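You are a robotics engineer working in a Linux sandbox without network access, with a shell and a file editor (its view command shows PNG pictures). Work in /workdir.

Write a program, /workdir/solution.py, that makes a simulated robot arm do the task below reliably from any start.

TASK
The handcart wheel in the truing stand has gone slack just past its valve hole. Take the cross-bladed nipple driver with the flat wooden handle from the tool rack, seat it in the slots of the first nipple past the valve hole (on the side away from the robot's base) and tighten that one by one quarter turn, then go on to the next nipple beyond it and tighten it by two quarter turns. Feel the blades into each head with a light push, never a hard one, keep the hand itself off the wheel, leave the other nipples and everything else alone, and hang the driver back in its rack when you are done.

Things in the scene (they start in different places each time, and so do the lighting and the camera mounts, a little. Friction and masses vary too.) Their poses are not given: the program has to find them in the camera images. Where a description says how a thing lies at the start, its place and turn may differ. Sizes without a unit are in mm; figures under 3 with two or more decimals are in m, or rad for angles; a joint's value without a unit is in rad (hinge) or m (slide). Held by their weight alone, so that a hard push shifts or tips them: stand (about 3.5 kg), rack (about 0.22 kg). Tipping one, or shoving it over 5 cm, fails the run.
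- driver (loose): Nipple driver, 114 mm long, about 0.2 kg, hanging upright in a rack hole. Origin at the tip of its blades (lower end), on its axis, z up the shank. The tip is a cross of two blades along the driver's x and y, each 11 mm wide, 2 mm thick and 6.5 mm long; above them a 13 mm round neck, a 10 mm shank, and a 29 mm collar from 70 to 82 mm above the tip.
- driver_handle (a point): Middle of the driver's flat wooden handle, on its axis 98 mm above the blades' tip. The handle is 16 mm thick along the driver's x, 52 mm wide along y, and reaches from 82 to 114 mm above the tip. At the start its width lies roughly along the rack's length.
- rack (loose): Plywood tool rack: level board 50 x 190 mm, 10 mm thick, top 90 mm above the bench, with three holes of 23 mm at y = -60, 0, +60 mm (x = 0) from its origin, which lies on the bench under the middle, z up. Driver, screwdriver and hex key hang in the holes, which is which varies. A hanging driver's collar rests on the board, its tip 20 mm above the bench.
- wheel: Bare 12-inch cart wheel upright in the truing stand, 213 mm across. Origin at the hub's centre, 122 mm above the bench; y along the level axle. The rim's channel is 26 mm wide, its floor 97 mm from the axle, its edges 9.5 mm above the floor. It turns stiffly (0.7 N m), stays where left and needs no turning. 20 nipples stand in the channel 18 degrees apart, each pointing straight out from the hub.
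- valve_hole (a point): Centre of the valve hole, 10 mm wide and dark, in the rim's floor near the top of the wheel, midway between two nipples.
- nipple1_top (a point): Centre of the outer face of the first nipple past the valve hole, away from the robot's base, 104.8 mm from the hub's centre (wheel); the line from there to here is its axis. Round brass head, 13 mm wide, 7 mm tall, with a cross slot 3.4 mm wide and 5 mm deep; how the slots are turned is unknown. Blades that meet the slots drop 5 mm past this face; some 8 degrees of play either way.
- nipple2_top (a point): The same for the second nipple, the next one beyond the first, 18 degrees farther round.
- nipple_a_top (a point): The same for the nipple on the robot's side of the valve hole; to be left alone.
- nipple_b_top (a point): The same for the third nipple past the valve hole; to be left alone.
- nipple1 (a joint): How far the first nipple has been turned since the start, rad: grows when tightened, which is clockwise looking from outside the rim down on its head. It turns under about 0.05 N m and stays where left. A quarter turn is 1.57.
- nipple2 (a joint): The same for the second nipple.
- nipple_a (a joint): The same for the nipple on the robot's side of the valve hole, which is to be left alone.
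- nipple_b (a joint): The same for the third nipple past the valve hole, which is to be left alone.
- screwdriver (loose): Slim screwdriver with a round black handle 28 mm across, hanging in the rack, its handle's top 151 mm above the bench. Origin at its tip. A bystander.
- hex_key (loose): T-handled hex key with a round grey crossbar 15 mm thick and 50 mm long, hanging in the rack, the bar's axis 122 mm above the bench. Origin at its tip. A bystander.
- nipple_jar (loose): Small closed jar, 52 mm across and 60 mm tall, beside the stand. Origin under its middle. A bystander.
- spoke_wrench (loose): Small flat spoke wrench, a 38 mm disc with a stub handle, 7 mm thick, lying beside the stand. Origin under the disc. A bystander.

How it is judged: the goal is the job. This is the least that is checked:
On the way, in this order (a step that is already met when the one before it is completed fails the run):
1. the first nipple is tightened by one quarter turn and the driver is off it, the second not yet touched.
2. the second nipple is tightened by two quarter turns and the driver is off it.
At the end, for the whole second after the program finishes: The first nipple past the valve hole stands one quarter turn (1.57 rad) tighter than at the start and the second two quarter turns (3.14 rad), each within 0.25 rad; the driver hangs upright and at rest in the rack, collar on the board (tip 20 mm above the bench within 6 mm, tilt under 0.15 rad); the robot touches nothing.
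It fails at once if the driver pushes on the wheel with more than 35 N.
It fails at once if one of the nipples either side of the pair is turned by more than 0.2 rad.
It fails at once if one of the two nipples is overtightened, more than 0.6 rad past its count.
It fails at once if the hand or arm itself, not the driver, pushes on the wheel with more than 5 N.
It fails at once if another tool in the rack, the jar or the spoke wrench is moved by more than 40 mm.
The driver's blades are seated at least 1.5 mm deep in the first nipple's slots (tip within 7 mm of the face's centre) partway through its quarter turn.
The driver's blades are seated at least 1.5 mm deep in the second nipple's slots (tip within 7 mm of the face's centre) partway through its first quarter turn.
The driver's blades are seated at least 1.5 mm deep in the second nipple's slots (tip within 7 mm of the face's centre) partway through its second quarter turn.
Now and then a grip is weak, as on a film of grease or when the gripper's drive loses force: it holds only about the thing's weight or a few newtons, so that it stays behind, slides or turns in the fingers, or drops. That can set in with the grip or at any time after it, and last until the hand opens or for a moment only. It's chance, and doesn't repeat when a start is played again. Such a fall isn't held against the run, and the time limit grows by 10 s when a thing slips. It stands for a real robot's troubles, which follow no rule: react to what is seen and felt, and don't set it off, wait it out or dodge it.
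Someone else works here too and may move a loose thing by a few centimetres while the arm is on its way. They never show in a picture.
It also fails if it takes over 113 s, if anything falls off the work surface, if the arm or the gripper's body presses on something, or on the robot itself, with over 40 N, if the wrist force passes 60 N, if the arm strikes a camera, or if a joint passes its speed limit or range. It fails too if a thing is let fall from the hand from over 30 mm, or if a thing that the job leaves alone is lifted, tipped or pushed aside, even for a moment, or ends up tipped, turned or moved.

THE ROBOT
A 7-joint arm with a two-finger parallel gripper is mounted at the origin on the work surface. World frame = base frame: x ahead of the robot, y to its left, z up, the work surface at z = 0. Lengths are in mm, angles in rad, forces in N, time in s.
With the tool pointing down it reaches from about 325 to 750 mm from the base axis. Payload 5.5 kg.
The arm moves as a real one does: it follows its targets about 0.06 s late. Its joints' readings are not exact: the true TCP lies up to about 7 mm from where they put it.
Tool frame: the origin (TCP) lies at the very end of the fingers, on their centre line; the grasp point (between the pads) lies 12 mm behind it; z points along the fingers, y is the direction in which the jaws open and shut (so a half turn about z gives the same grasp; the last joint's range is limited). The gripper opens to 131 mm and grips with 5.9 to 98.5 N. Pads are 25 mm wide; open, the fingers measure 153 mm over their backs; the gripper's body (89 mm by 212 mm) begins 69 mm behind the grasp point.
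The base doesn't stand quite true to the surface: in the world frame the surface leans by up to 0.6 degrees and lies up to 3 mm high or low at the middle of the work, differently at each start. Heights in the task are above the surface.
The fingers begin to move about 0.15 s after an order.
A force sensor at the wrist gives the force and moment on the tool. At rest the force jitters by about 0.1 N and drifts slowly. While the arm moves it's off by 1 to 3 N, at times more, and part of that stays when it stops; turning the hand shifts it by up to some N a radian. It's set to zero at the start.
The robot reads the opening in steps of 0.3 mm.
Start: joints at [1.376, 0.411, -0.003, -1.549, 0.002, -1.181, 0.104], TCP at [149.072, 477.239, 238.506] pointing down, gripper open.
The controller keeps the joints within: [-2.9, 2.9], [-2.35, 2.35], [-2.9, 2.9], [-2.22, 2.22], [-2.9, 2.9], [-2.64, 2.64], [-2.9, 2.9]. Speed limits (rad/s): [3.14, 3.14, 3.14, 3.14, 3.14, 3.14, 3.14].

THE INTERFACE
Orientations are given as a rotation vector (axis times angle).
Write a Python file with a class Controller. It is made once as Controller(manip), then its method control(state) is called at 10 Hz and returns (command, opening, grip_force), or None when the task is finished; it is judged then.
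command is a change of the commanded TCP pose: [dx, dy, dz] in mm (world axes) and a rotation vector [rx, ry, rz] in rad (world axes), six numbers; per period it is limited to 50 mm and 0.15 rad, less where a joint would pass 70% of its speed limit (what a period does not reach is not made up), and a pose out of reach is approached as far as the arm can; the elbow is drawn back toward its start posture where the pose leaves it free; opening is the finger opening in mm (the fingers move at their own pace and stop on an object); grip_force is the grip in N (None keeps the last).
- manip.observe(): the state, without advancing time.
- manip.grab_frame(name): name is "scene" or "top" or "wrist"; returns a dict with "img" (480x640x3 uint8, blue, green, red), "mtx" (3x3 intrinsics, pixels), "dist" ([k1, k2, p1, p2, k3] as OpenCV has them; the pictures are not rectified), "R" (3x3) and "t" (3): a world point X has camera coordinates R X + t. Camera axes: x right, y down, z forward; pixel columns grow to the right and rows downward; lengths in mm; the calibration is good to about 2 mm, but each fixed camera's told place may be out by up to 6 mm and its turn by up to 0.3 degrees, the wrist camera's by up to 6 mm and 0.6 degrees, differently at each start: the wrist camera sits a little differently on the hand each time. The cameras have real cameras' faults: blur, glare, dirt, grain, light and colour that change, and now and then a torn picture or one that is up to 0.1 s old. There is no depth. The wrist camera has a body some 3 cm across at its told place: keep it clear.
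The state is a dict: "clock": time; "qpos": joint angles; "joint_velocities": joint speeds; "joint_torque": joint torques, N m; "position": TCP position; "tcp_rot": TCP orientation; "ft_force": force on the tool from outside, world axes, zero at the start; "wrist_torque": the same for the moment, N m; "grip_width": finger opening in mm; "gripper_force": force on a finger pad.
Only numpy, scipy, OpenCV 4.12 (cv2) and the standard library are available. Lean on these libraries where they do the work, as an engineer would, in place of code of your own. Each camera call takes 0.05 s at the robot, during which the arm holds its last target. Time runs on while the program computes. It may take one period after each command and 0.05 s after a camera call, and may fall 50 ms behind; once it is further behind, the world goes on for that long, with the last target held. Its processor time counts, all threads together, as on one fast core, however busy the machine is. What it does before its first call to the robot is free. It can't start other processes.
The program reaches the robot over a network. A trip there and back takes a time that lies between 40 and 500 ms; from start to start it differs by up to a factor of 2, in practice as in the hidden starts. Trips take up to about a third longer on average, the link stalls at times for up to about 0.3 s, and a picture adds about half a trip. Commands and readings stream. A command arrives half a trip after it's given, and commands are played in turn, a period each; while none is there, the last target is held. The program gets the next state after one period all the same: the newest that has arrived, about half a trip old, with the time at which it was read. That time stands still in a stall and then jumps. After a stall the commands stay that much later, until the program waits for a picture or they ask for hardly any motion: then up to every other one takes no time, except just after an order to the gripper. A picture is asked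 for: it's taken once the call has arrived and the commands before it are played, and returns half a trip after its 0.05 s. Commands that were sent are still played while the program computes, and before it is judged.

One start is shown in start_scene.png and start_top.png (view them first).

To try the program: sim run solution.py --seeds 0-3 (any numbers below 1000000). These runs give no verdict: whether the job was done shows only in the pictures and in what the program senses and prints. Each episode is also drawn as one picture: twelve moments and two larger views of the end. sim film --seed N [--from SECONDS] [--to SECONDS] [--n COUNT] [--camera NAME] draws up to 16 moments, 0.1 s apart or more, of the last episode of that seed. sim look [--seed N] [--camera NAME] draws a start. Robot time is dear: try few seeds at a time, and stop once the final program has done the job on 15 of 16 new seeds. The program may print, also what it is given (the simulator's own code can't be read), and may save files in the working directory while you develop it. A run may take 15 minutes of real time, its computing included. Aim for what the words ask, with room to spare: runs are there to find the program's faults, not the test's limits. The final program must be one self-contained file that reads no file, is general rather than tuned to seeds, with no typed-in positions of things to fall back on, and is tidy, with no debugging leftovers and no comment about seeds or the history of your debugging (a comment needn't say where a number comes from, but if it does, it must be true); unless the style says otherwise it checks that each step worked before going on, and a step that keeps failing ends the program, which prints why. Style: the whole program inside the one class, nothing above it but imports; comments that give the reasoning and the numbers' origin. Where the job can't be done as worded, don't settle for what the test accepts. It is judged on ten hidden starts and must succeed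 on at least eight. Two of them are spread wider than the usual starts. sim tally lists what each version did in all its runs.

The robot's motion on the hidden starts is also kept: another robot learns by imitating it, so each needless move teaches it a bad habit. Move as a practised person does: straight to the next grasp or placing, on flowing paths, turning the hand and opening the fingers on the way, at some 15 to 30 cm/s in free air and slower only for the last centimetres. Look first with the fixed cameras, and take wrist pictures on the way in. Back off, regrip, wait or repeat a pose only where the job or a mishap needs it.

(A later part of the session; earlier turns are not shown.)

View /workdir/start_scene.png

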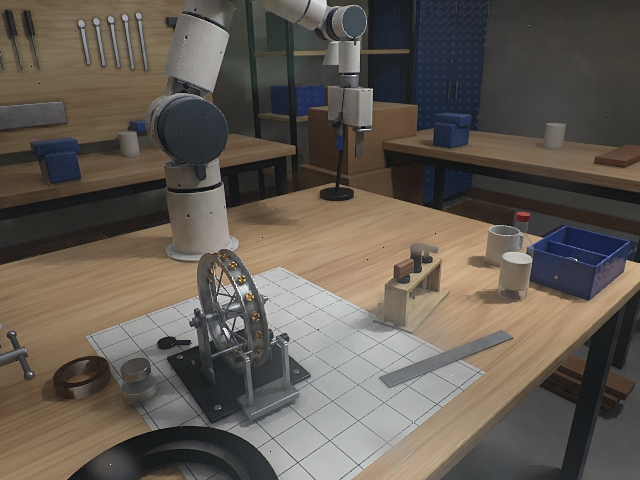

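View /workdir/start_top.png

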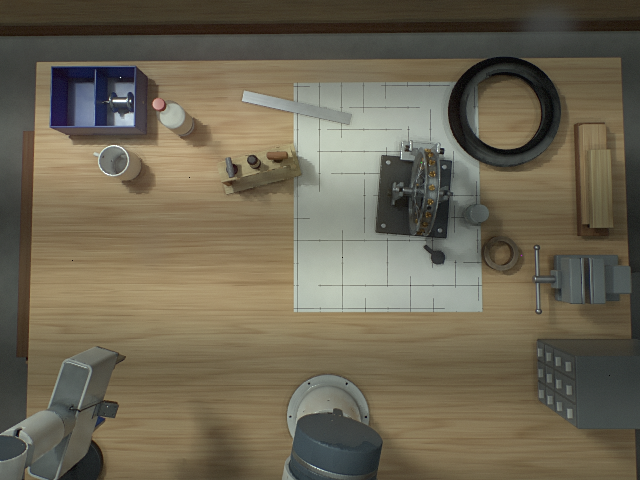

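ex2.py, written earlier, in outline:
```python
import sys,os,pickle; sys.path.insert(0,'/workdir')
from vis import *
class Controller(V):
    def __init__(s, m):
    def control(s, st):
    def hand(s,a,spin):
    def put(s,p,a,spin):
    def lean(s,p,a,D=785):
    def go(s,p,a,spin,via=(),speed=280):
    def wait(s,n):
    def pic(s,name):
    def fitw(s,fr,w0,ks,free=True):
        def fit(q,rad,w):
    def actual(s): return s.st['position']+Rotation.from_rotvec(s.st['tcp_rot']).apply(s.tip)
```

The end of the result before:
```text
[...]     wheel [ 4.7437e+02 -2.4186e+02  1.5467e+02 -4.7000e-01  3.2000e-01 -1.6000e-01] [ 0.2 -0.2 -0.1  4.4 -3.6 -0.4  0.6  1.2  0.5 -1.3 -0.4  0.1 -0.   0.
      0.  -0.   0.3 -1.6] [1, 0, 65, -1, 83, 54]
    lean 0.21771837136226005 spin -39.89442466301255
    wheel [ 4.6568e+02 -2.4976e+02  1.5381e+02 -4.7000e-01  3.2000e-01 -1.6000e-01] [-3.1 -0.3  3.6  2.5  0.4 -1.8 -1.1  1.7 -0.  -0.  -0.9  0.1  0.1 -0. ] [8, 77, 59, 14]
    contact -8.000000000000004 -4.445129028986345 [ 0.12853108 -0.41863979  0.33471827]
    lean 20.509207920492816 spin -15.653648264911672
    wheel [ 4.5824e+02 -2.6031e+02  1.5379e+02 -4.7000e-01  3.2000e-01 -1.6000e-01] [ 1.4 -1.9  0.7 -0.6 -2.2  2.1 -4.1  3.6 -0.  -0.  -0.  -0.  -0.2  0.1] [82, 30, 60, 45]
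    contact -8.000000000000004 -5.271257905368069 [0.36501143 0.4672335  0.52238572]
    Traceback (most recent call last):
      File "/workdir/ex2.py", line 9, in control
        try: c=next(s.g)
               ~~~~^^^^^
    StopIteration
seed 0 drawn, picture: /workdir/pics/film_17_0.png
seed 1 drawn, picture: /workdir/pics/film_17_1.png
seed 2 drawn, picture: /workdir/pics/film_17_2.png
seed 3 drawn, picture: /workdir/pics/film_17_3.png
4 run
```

```bash
cd /workdir; cat > a.py <<'E'
import pickle,glob,cv2,numpy as np,time
rows=[]
for i in (670,482,527,587):
    log,pics=pickle.load(open('d/e2_%d.pkl'%i,'rb'))
    d={p[0]:p[1] for p in pics}
    rows.append(np.hstack([cv2.resize(d[k]['img'][150:360,250:440],None,fx=2,fy=2,interpolation=cv2.INTER_CUBIC) for k in ('hover','lift','A','B0','C0')]))
cv2.imwrite('z1.png',np.vstack(rows))
E
python3 a.py
```

View /workdir/z1.png

View /workdir/pics/film_17_3.png

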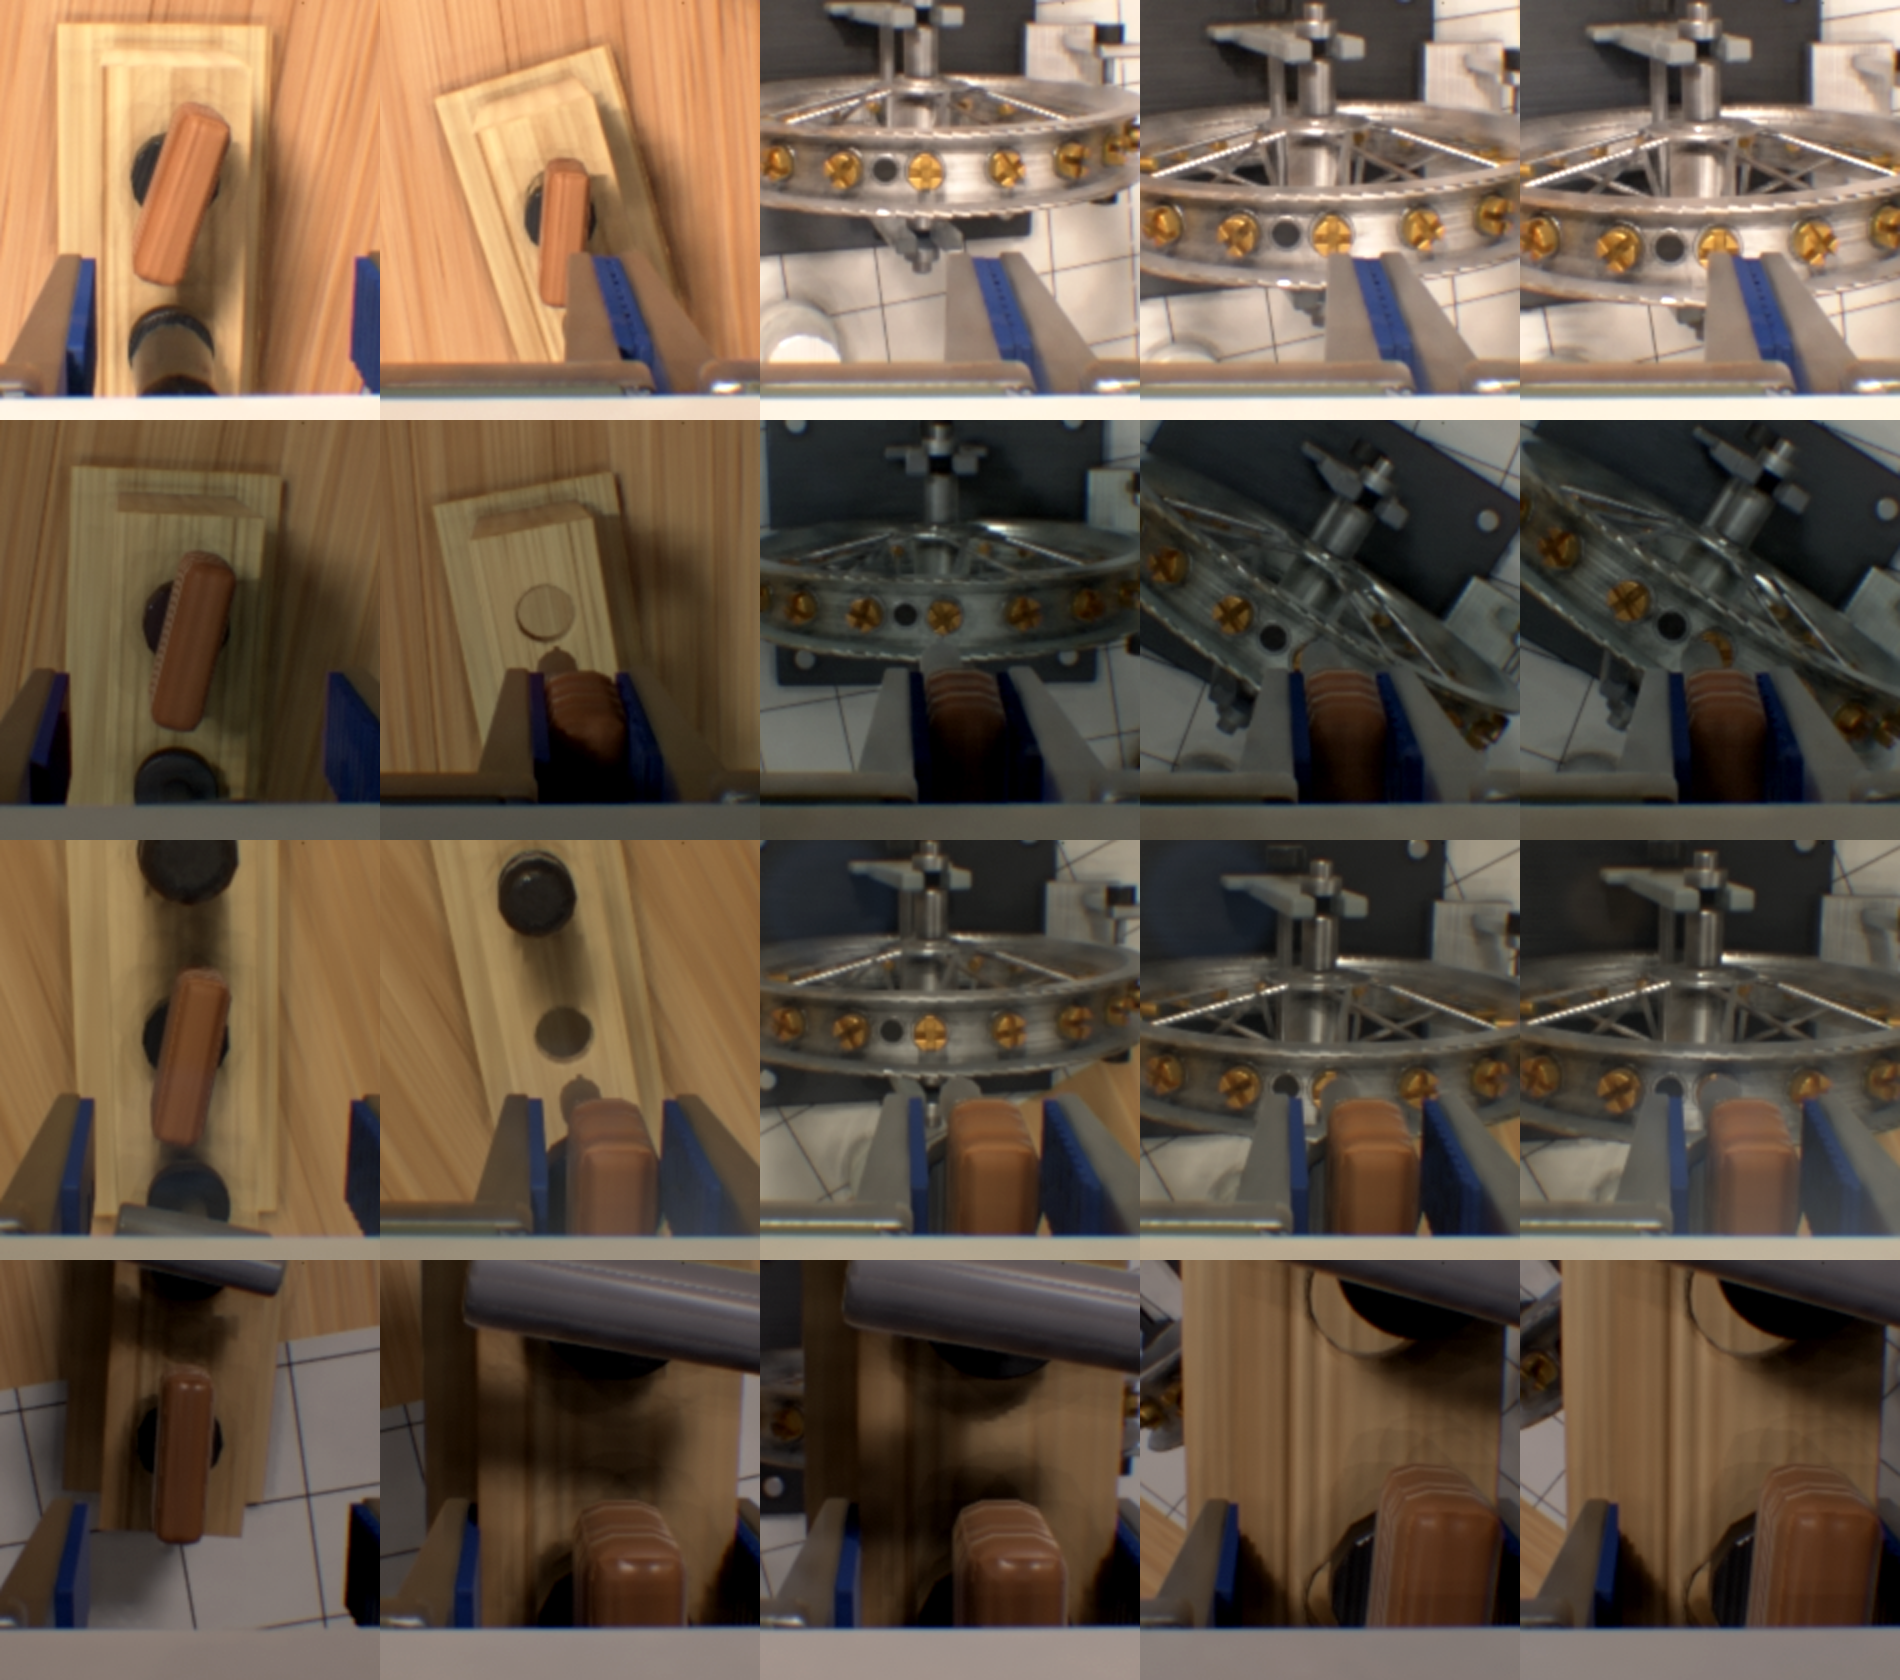

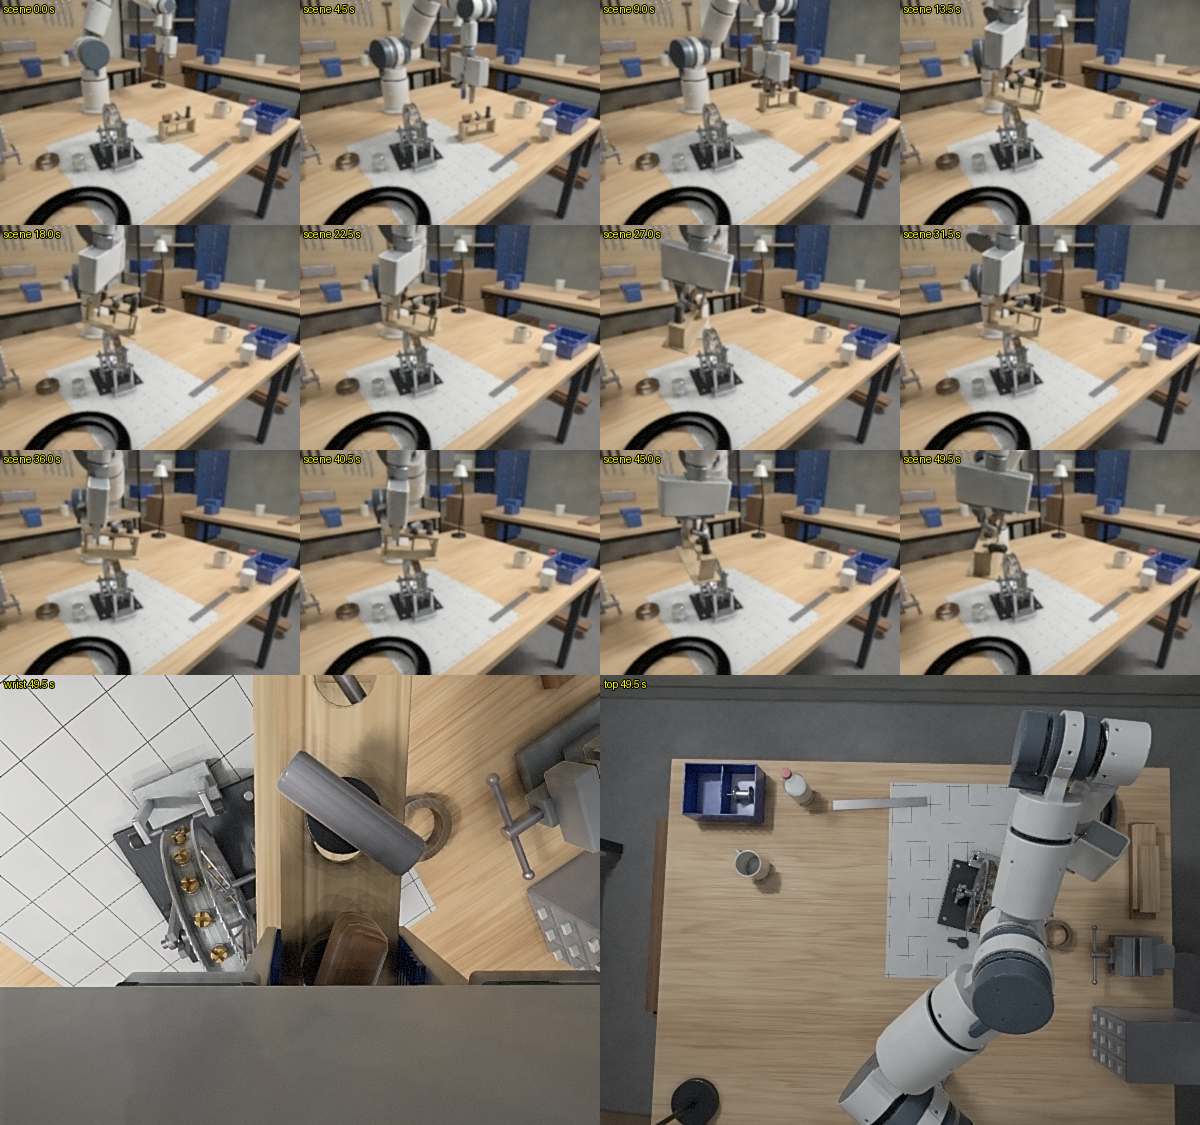

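```bash
cd /workdir; cat > ex3.py <<'E'
import sys; sys.path.insert(0,'/workdir')
from ex2 import *
import ex2
class Controller(ex2.Controller):
    def run(s):
        s.tip=np.array([-12,0,89.])
        top=s.m.grab_frame('top'); f=s.m.grab_frame('wrist'); st=s.m.observe(); print(s.calibrate(f,st)); s.pics+=[('top',top),('start',f,st)]
        s.P=st['position'].copy(); s.R=Rotation.from_rotvec(st['tcp_rot']).as_matrix()
        s.p,s.a,s.spin=s.P+s.R@s.tip,-s.R[:,2],np.arctan2(s.R[1,0],s.R[0,0])
        hub,yaw,first=s.find_wheel(top); _,x,y,ry=s.find_driver(top); s.id=int(x)+1000; print('id',s.id)
        ex=np.array([np.cos(ry),np.sin(ry),0]); ey=np.cross(UP,ex); c=np.array([x,y,100])
        for d,sp in ((-24*ex,0),(-24*ex+50*ey,0),(-24*ex-50*ey,0),(-100*ex,0),(-24*ex+80*UP,0)):
            yield from s.go(c+d,UP,ry+sp); yield from s.wait(4); yield from s.pic('h')
        # side view
        t=np.array([x,y,118.]); a=UP*np.cos(.9)+ey*np.sin(.9)*np.sign(-ey[0]); 
        yield from s.go(t-20*a+[0,0,20],a,ry-np.pi/2); yield from s.wait(4); yield from s.pic('side')
        yield from s.go(c+[-50,0,60],UP,ry)
        w=np.r_[hub,yaw,first,0]; spin=yaw+np.pi/2; ex=np.array([np.cos(spin),np.sin(spin),0]); ey=np.cross(UP,ex); c=s.nipple_point(w,0)+[0,0,-10]
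        for d,sp in ((-20*ex+30*UP,0),(-20*ex+50*ey,0),(-20*ex-50*ey,0),(-90*ex,0),(-20*ex-30*UP,0),(20*ex-30*UP,-np.pi)):
            yield from s.go(c+d,UP,spin+sp); yield from s.wait(4); yield from s.pic('w')
E
sim run ex3.py --seeds 2-4 | grep -v -E "File|try|~~"; cat > a.py <<'E'
import pickle,glob,cv2,numpy as np,time
rows=[]
for f in sorted(glob.glob('d/e2_1???.pkl')):
    log,pics=pickle.load(open(f,'rb'))
    rows.append(np.hstack([cv2.resize(pics[k][1]['img'][120:360,200:520],None,fx=2,fy=2,interpolation=cv2.INTER_CUBIC) for k in (2,3,7)]))
cv2.imwrite('z1.png',np.vstack(rows))
E
python3 a.py
```

View /workdir/z1.png

```text
seed 2: ran (33.84 s, 0.33 s of it while the program computed)
  peaks (forces smoothed over 0.04 s; joint_speed as a share of its limit): {'wrist_N': 3.06, 'joint_speed': 0.43}
  printed:
    [ 5.49102391 -2.11021005  0.04735211  0.00881508]
    id 1527
    Traceback (most recent call last):
    StopIteration
seed 3: ran (34.93 s, 0.33 s of it while the program computed)
  peaks (forces smoothed over 0.04 s; joint_speed as a share of its limit): {'wrist_N': 2.23, 'joint_speed': 0.39}
  printed:
    [ 1.18175547e+00 -7.59384050e-01  3.39433760e+00  7.94433370e-04]
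    id 1587
    Traceback (most recent call last):
    StopIteration
seed 4: ran (34.08 s, 0.36 s of it while the program computed)
  peaks (forces smoothed over 0.04 s; joint_speed as a share of its limit): {'wrist_N': 4.33, 'joint_speed': 0.43}
  printed:
    [-0.08149431 -0.69115821 -3.10822758 -0.00512446]
    id 1492
    Traceback (most recent call last):
    StopIteration
seed 2 drawn, picture: /workdir/pics/film_20_2.png
seed 3 drawn, picture: /workdir/pics/film_20_3.png
seed 4 drawn, picture: /workdir/pics/film_20_4.png
3 run
```

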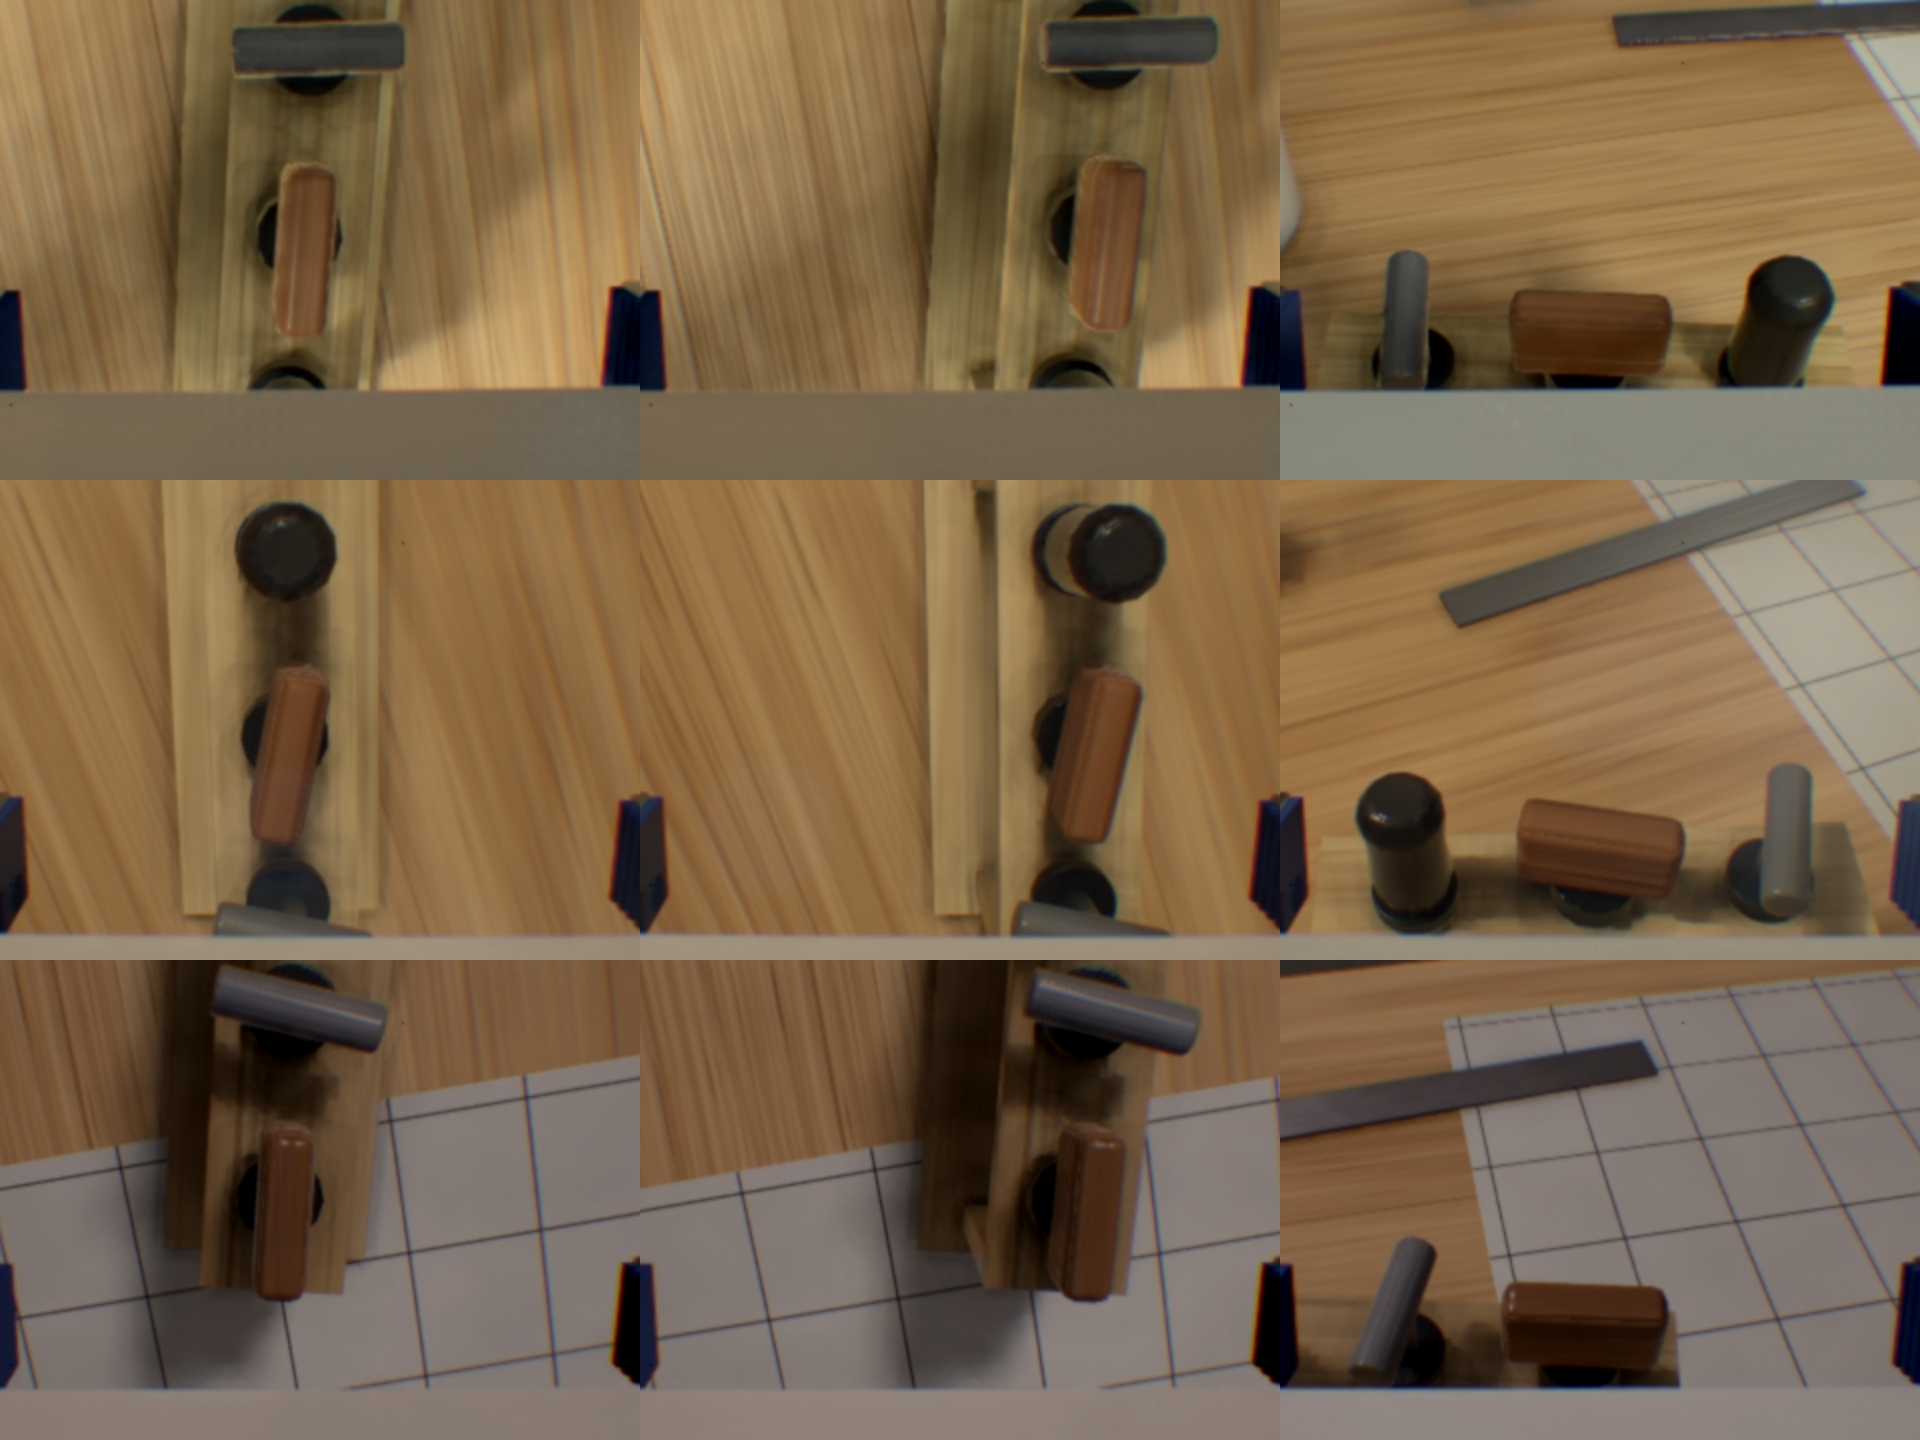

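```bash
cd /workdir; cat > a.py <<'E'
import pickle,glob,cv2,numpy as np,time,io,contextlib
from ex2 import *
np.set_printoptions(precision=2,suppress=True,linewidth=220)
v=Controller(None)
def tri(frs,pts):
    A=np.zeros((3,3));b=np.zeros(3)
    for f,p in zip(frs,pts):
        e=v.eye(f); d=(p-e)/np.linalg.norm(p-e); M=np.eye(3)-np.outer(d,d); A+=M; b+=M@e
    X=np.linalg.solve(A,b); return X,np.array([v.project(f,X)-v.project(f,p) for f,p in zip(frs,pts)]).ravel()
for f in sorted(glob.glob('d/e2_1???.pkl')):
    log,pics=pickle.load(open(f,'rb')); _,x,y,ry=v.find_driver(pics[0][1])
    frs=[p[1] for p in pics[2:7]]; hs=[v.fit_handle(fr,[x,y],ry) for fr in frs]; print(f,np.array(hs)); print('tri',*tri(frs,[h[:3] for h in hs]))
    frs=[p[1] for p in pics[8:]]; ps=[]
    for fr in frs:
        hub,yaw,first=v.find_wheel(fr); w=np.r_[hub,yaw,first,0]; w,H=v.fitw(fr,w,[-2,-1,0,1,2,3]); ps.append(v.nipple_point(w,0)); print('   ',ps[-1])
    print('tri',*tri(frs[:5],ps[:5]))
E
python3 a.py
```

```text
d/e2_1492.pkl [[496.05 324.22  92.38   1.35]
 [500.82 323.53  91.32   1.33]
 [491.73 325.02  92.26   1.38]
 [495.58 330.68 105.8    1.33]
 [496.25 325.09  92.77   1.34]]
tri [495.28 329.83 116.29] [-0.04 -0.02 -0.03  0.34 -0.29  0.05  1.01  0.31 -0.47 -0.51]
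wheel [580.16 -93.38 121.12  -0.64  -0.18   0.03] [ 0.  -0.3 -0.   0.7 -0.1  0.3  0.6 -0.5 -1.  -2.6  0.1  0.9  0.   0.  -0.   0.   0.   0.3] [70, 64, 17, -3, 16, 73]
    [563.08 -84.79 224.16]
wheel [574.32 -95.85 116.69  -0.67  -0.14  -0.01] [-0.4 -0.1  0.4  0.7  0.6 -0.1 -0.5 -0.2 -1.4  0.2  0.8 -0.   0.  -0.  -0.   0.  -0.  -0.1] [70, 64, 16, -4, 27, 83]
    [563.76 -85.69 220.46]
wheel [574.08 -95.21 116.45  -0.66  -0.14  -0.01] [-0.1 -0.1  0.3  0.1 -0.1  0.1  0.2  0.1 -3.8 -1.2  0.2  0.2 -0.   0.  -0.  -0.   0.2 -0.1] [71, 65, 16, -3, 16, 74]
    [562.82 -85.03 220.14]
wheel [573.69 -97.71 118.16  -0.67  -0.16  -0.04] [-0.1  0.1  0.  -0.1  0.  -0.7  0.1  0.2 -2.6  1.1  0.2 -0.4 -0.  -0.  -0.  -0.   0.1 -0.4] [75, 68, 13, -2, 17, 3]
    [563.22 -84.48 221.59]
wheel [578.05 -94.37 120.14  -0.65  -0.17   0.01] [ 0.  -0.3 -0.   0.5 -0.1  0.2  0.5 -0.2 -1.2 -2.   0.1  0.4  0.   0.  -0.   0.   0.   0.1] [70, 64, 15, -3, 18, 83]
    [563.23 -84.29 223.39]
wheel [576.29 -94.43 117.62  -0.66  -0.15  -0.  ] [-0.  -0.   0.2  0.  -0.2  0.1 -0.1  0.   3.7 -0.6 -0.2  0.2 -0.   0.  -0.   0.   0.1 -0. ] [68, 66, 17, -2, 19, 75]
    [563.91 -84.44 221.2 ]
tri [563.28 -84.61 223.29] [-0.02 -0.62 -0.43  0.17 -0.33  0.19  0.44  0.04  0.39  0.32]
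d/e2_1527.pkl [[522.12 254.71 108.5    1.05]
 [525.17 246.25  88.46   1.05]
 [520.79 253.96 104.3    1.05]
 [521.56 256.31 116.12   1.06]
 [522.64 254.15 106.22   1.05]]
tri [522.22 255.66 113.61] [ 0.07  0.61  0.51 -2.09 -0.83  0.45  1.22  0.87 -0.73  0.2 ]
wheel [ 452.12 -281.05  113.44   -0.45   -0.2     0.03] [ 0.2 -0.2 -0.4  0.1  0.   0.5  0.  -0.2  0.2 -1.3 -0.1  0.4 -0.   0.  -0.  -0.   0.2  0.3] [71, 30, -1, 7, 83, 13]
    [ 432.54 -274.87  216.21]
wheel [ 449.44 -283.58  111.96   -0.46   -0.18   -0.  ] [-0.3  0.1  0.3 -0.4  0.3  0.5 -0.2 -0.2 -0.8  0.1  0.5 -0.  -0.  -0.  -0.  -0.   0.1 -0. ] [73, 31, 1, 8, 83, 70]
    [ 433.16 -275.1   215.14]
wheel [ 450.59 -275.72  114.97   -0.49   -0.16    0.06] [ 0.2  0.8 -1.9 -2.9 -0.  -0.5  0.4  0.7 -0.   0.3 -0.1 -0.2  0.   0.  -0.  -0.  -0.1  0.6] [31, 33, 1, 9, 85, 72]
    [ 433.07 -273.77  218.28]
wheel [ 449.94 -282.57  113.13   -0.46   -0.19   -0.  ] [ 0.1  0.  -0.5 -0.2  0.3  0.2 -0.  -0.1 -0.1  0.   0.  -0.   0.  -0.  -0.   0.  -0.4 -0. ] [71, 30, 3, 6, 86, 75]
    [ 432.44 -273.64  216.07]
wheel [ 454.03 -278.79  114.7    -0.43   -0.21    0.05] [ 0.5 -0.4 -0.5  0.4 -0.2  0.8  0.2 -0.7  0.9 -2.8 -0.4  0.7  0.  -0.  -0.   0.  -0.4  0.5] [72, 32, 0, 7, 83, 74]
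    [ 432.41 -274.25  217.15]
wheel [ 442.2  -287.9   118.88   -0.43   -0.14   -0.06] [-0.4  0.9  3.3 -3.2  0.2 -0.7 -0.5  0.5 -0.2  0.8  0.3 -0.4 -0.  -0.  -0.   0.  -0.1 -0.6] [83, 30, 1, 8, 85, 75]
    [ 431.73 -275.84  222.46]
tri [ 432.7  -273.9   218.45] [-0.28 -0.56 -0.27  0.03 -0.44  0.5   0.77  0.19  0.3  -0.1 ]
d/e2_1587.pkl [[583.43  63.65  87.7    1.35]
 [588.89  61.5   83.16   1.35]
 [580.07  64.28  87.81   1.35]
 [580.98  62.19 142.85   1.35]
 [583.38  64.35  85.5    1.34]]
tri [583.56  66.07 100.55] [ 0.46  0.79 -2.93  0.6   2.06  0.8  -0.31 -4.    0.51  1.09]
wheel [ 517.59 -191.86  112.71   -0.24   -0.11   -0.03] [-0.1  0.1  2.9 -1.5 -0.5  0.2  0.1  0.  -0.1  0.1  0.1 -0.1 -0.  -0.  -0.  -0.   0.3 -0.3] [72, 21, 70, 21, 65, 67]
    [ 507.45 -185.83  216.84]
wheel [ 513.91 -191.15  111.4    -0.25   -0.06   -0.04] [-0.5  0.1  1.8 -1.3  0.2  0.2 -0.3 -0.  -1.   0.1  0.6 -0.1  0.  -0.  -0.   0.  -0.1 -0.4] [71, 20, 73, 21, 65, 80]
    [ 508.57 -185.84  215.93]
wheel [ 517.22 -189.88  113.56   -0.24   -0.1    -0.02] [-0.2  0.1  2.9 -1.  -0.3  0.4  0.3  0.2 -2.9 -1.   0.2  0.1  0.  -0.  -0.   0.  -0.7 -0.2] [74, 22, 70, 22, 67, 73]
    [ 507.62 -185.74  217.84]
wheel [ 516.75 -191.61  112.3    -0.24   -0.1    -0.04] [-0.2  0.2  2.8 -0.2 -0.1 -0.4 -0.2  0.3  0.2  0.4 -0.  -0.4 -0.  -0.  -0.  -0.   0.2 -0.4] [74, 19, 71, 21, 67, 55]
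    [ 507.37 -184.99  216.47]
wheel [ 517.17 -189.65  112.76   -0.24   -0.1    -0.02] [-0.2  0.2  2.9 -2.1 -0.3  0.2  0.2  0.  -0.4  0.1  0.1 -0.1 -0.  -0.  -0.  -0.   0.2 -0.2] [70, 21, 71, 22, 64, 67]
    [ 507.87 -185.44  217.06]
wheel [ 519.28 -188.3   113.89   -0.24   -0.11    0.  ] [ 0.2  0.2 -3.7 -1.4  0.1  0.2  0.2 -0.1 -0.1  0.1 -0.  -0.1  0.   0.  -0.   0.   0.   0. ] [65, 20, 72, 22, 66, 79]
    [ 508.09 -185.64  218.05]
tri [ 507.69 -185.17  219.07] [ 0.24 -0.34 -0.44  0.38 -0.39 -0.45  0.78  0.02 -0.23  0.47]
```

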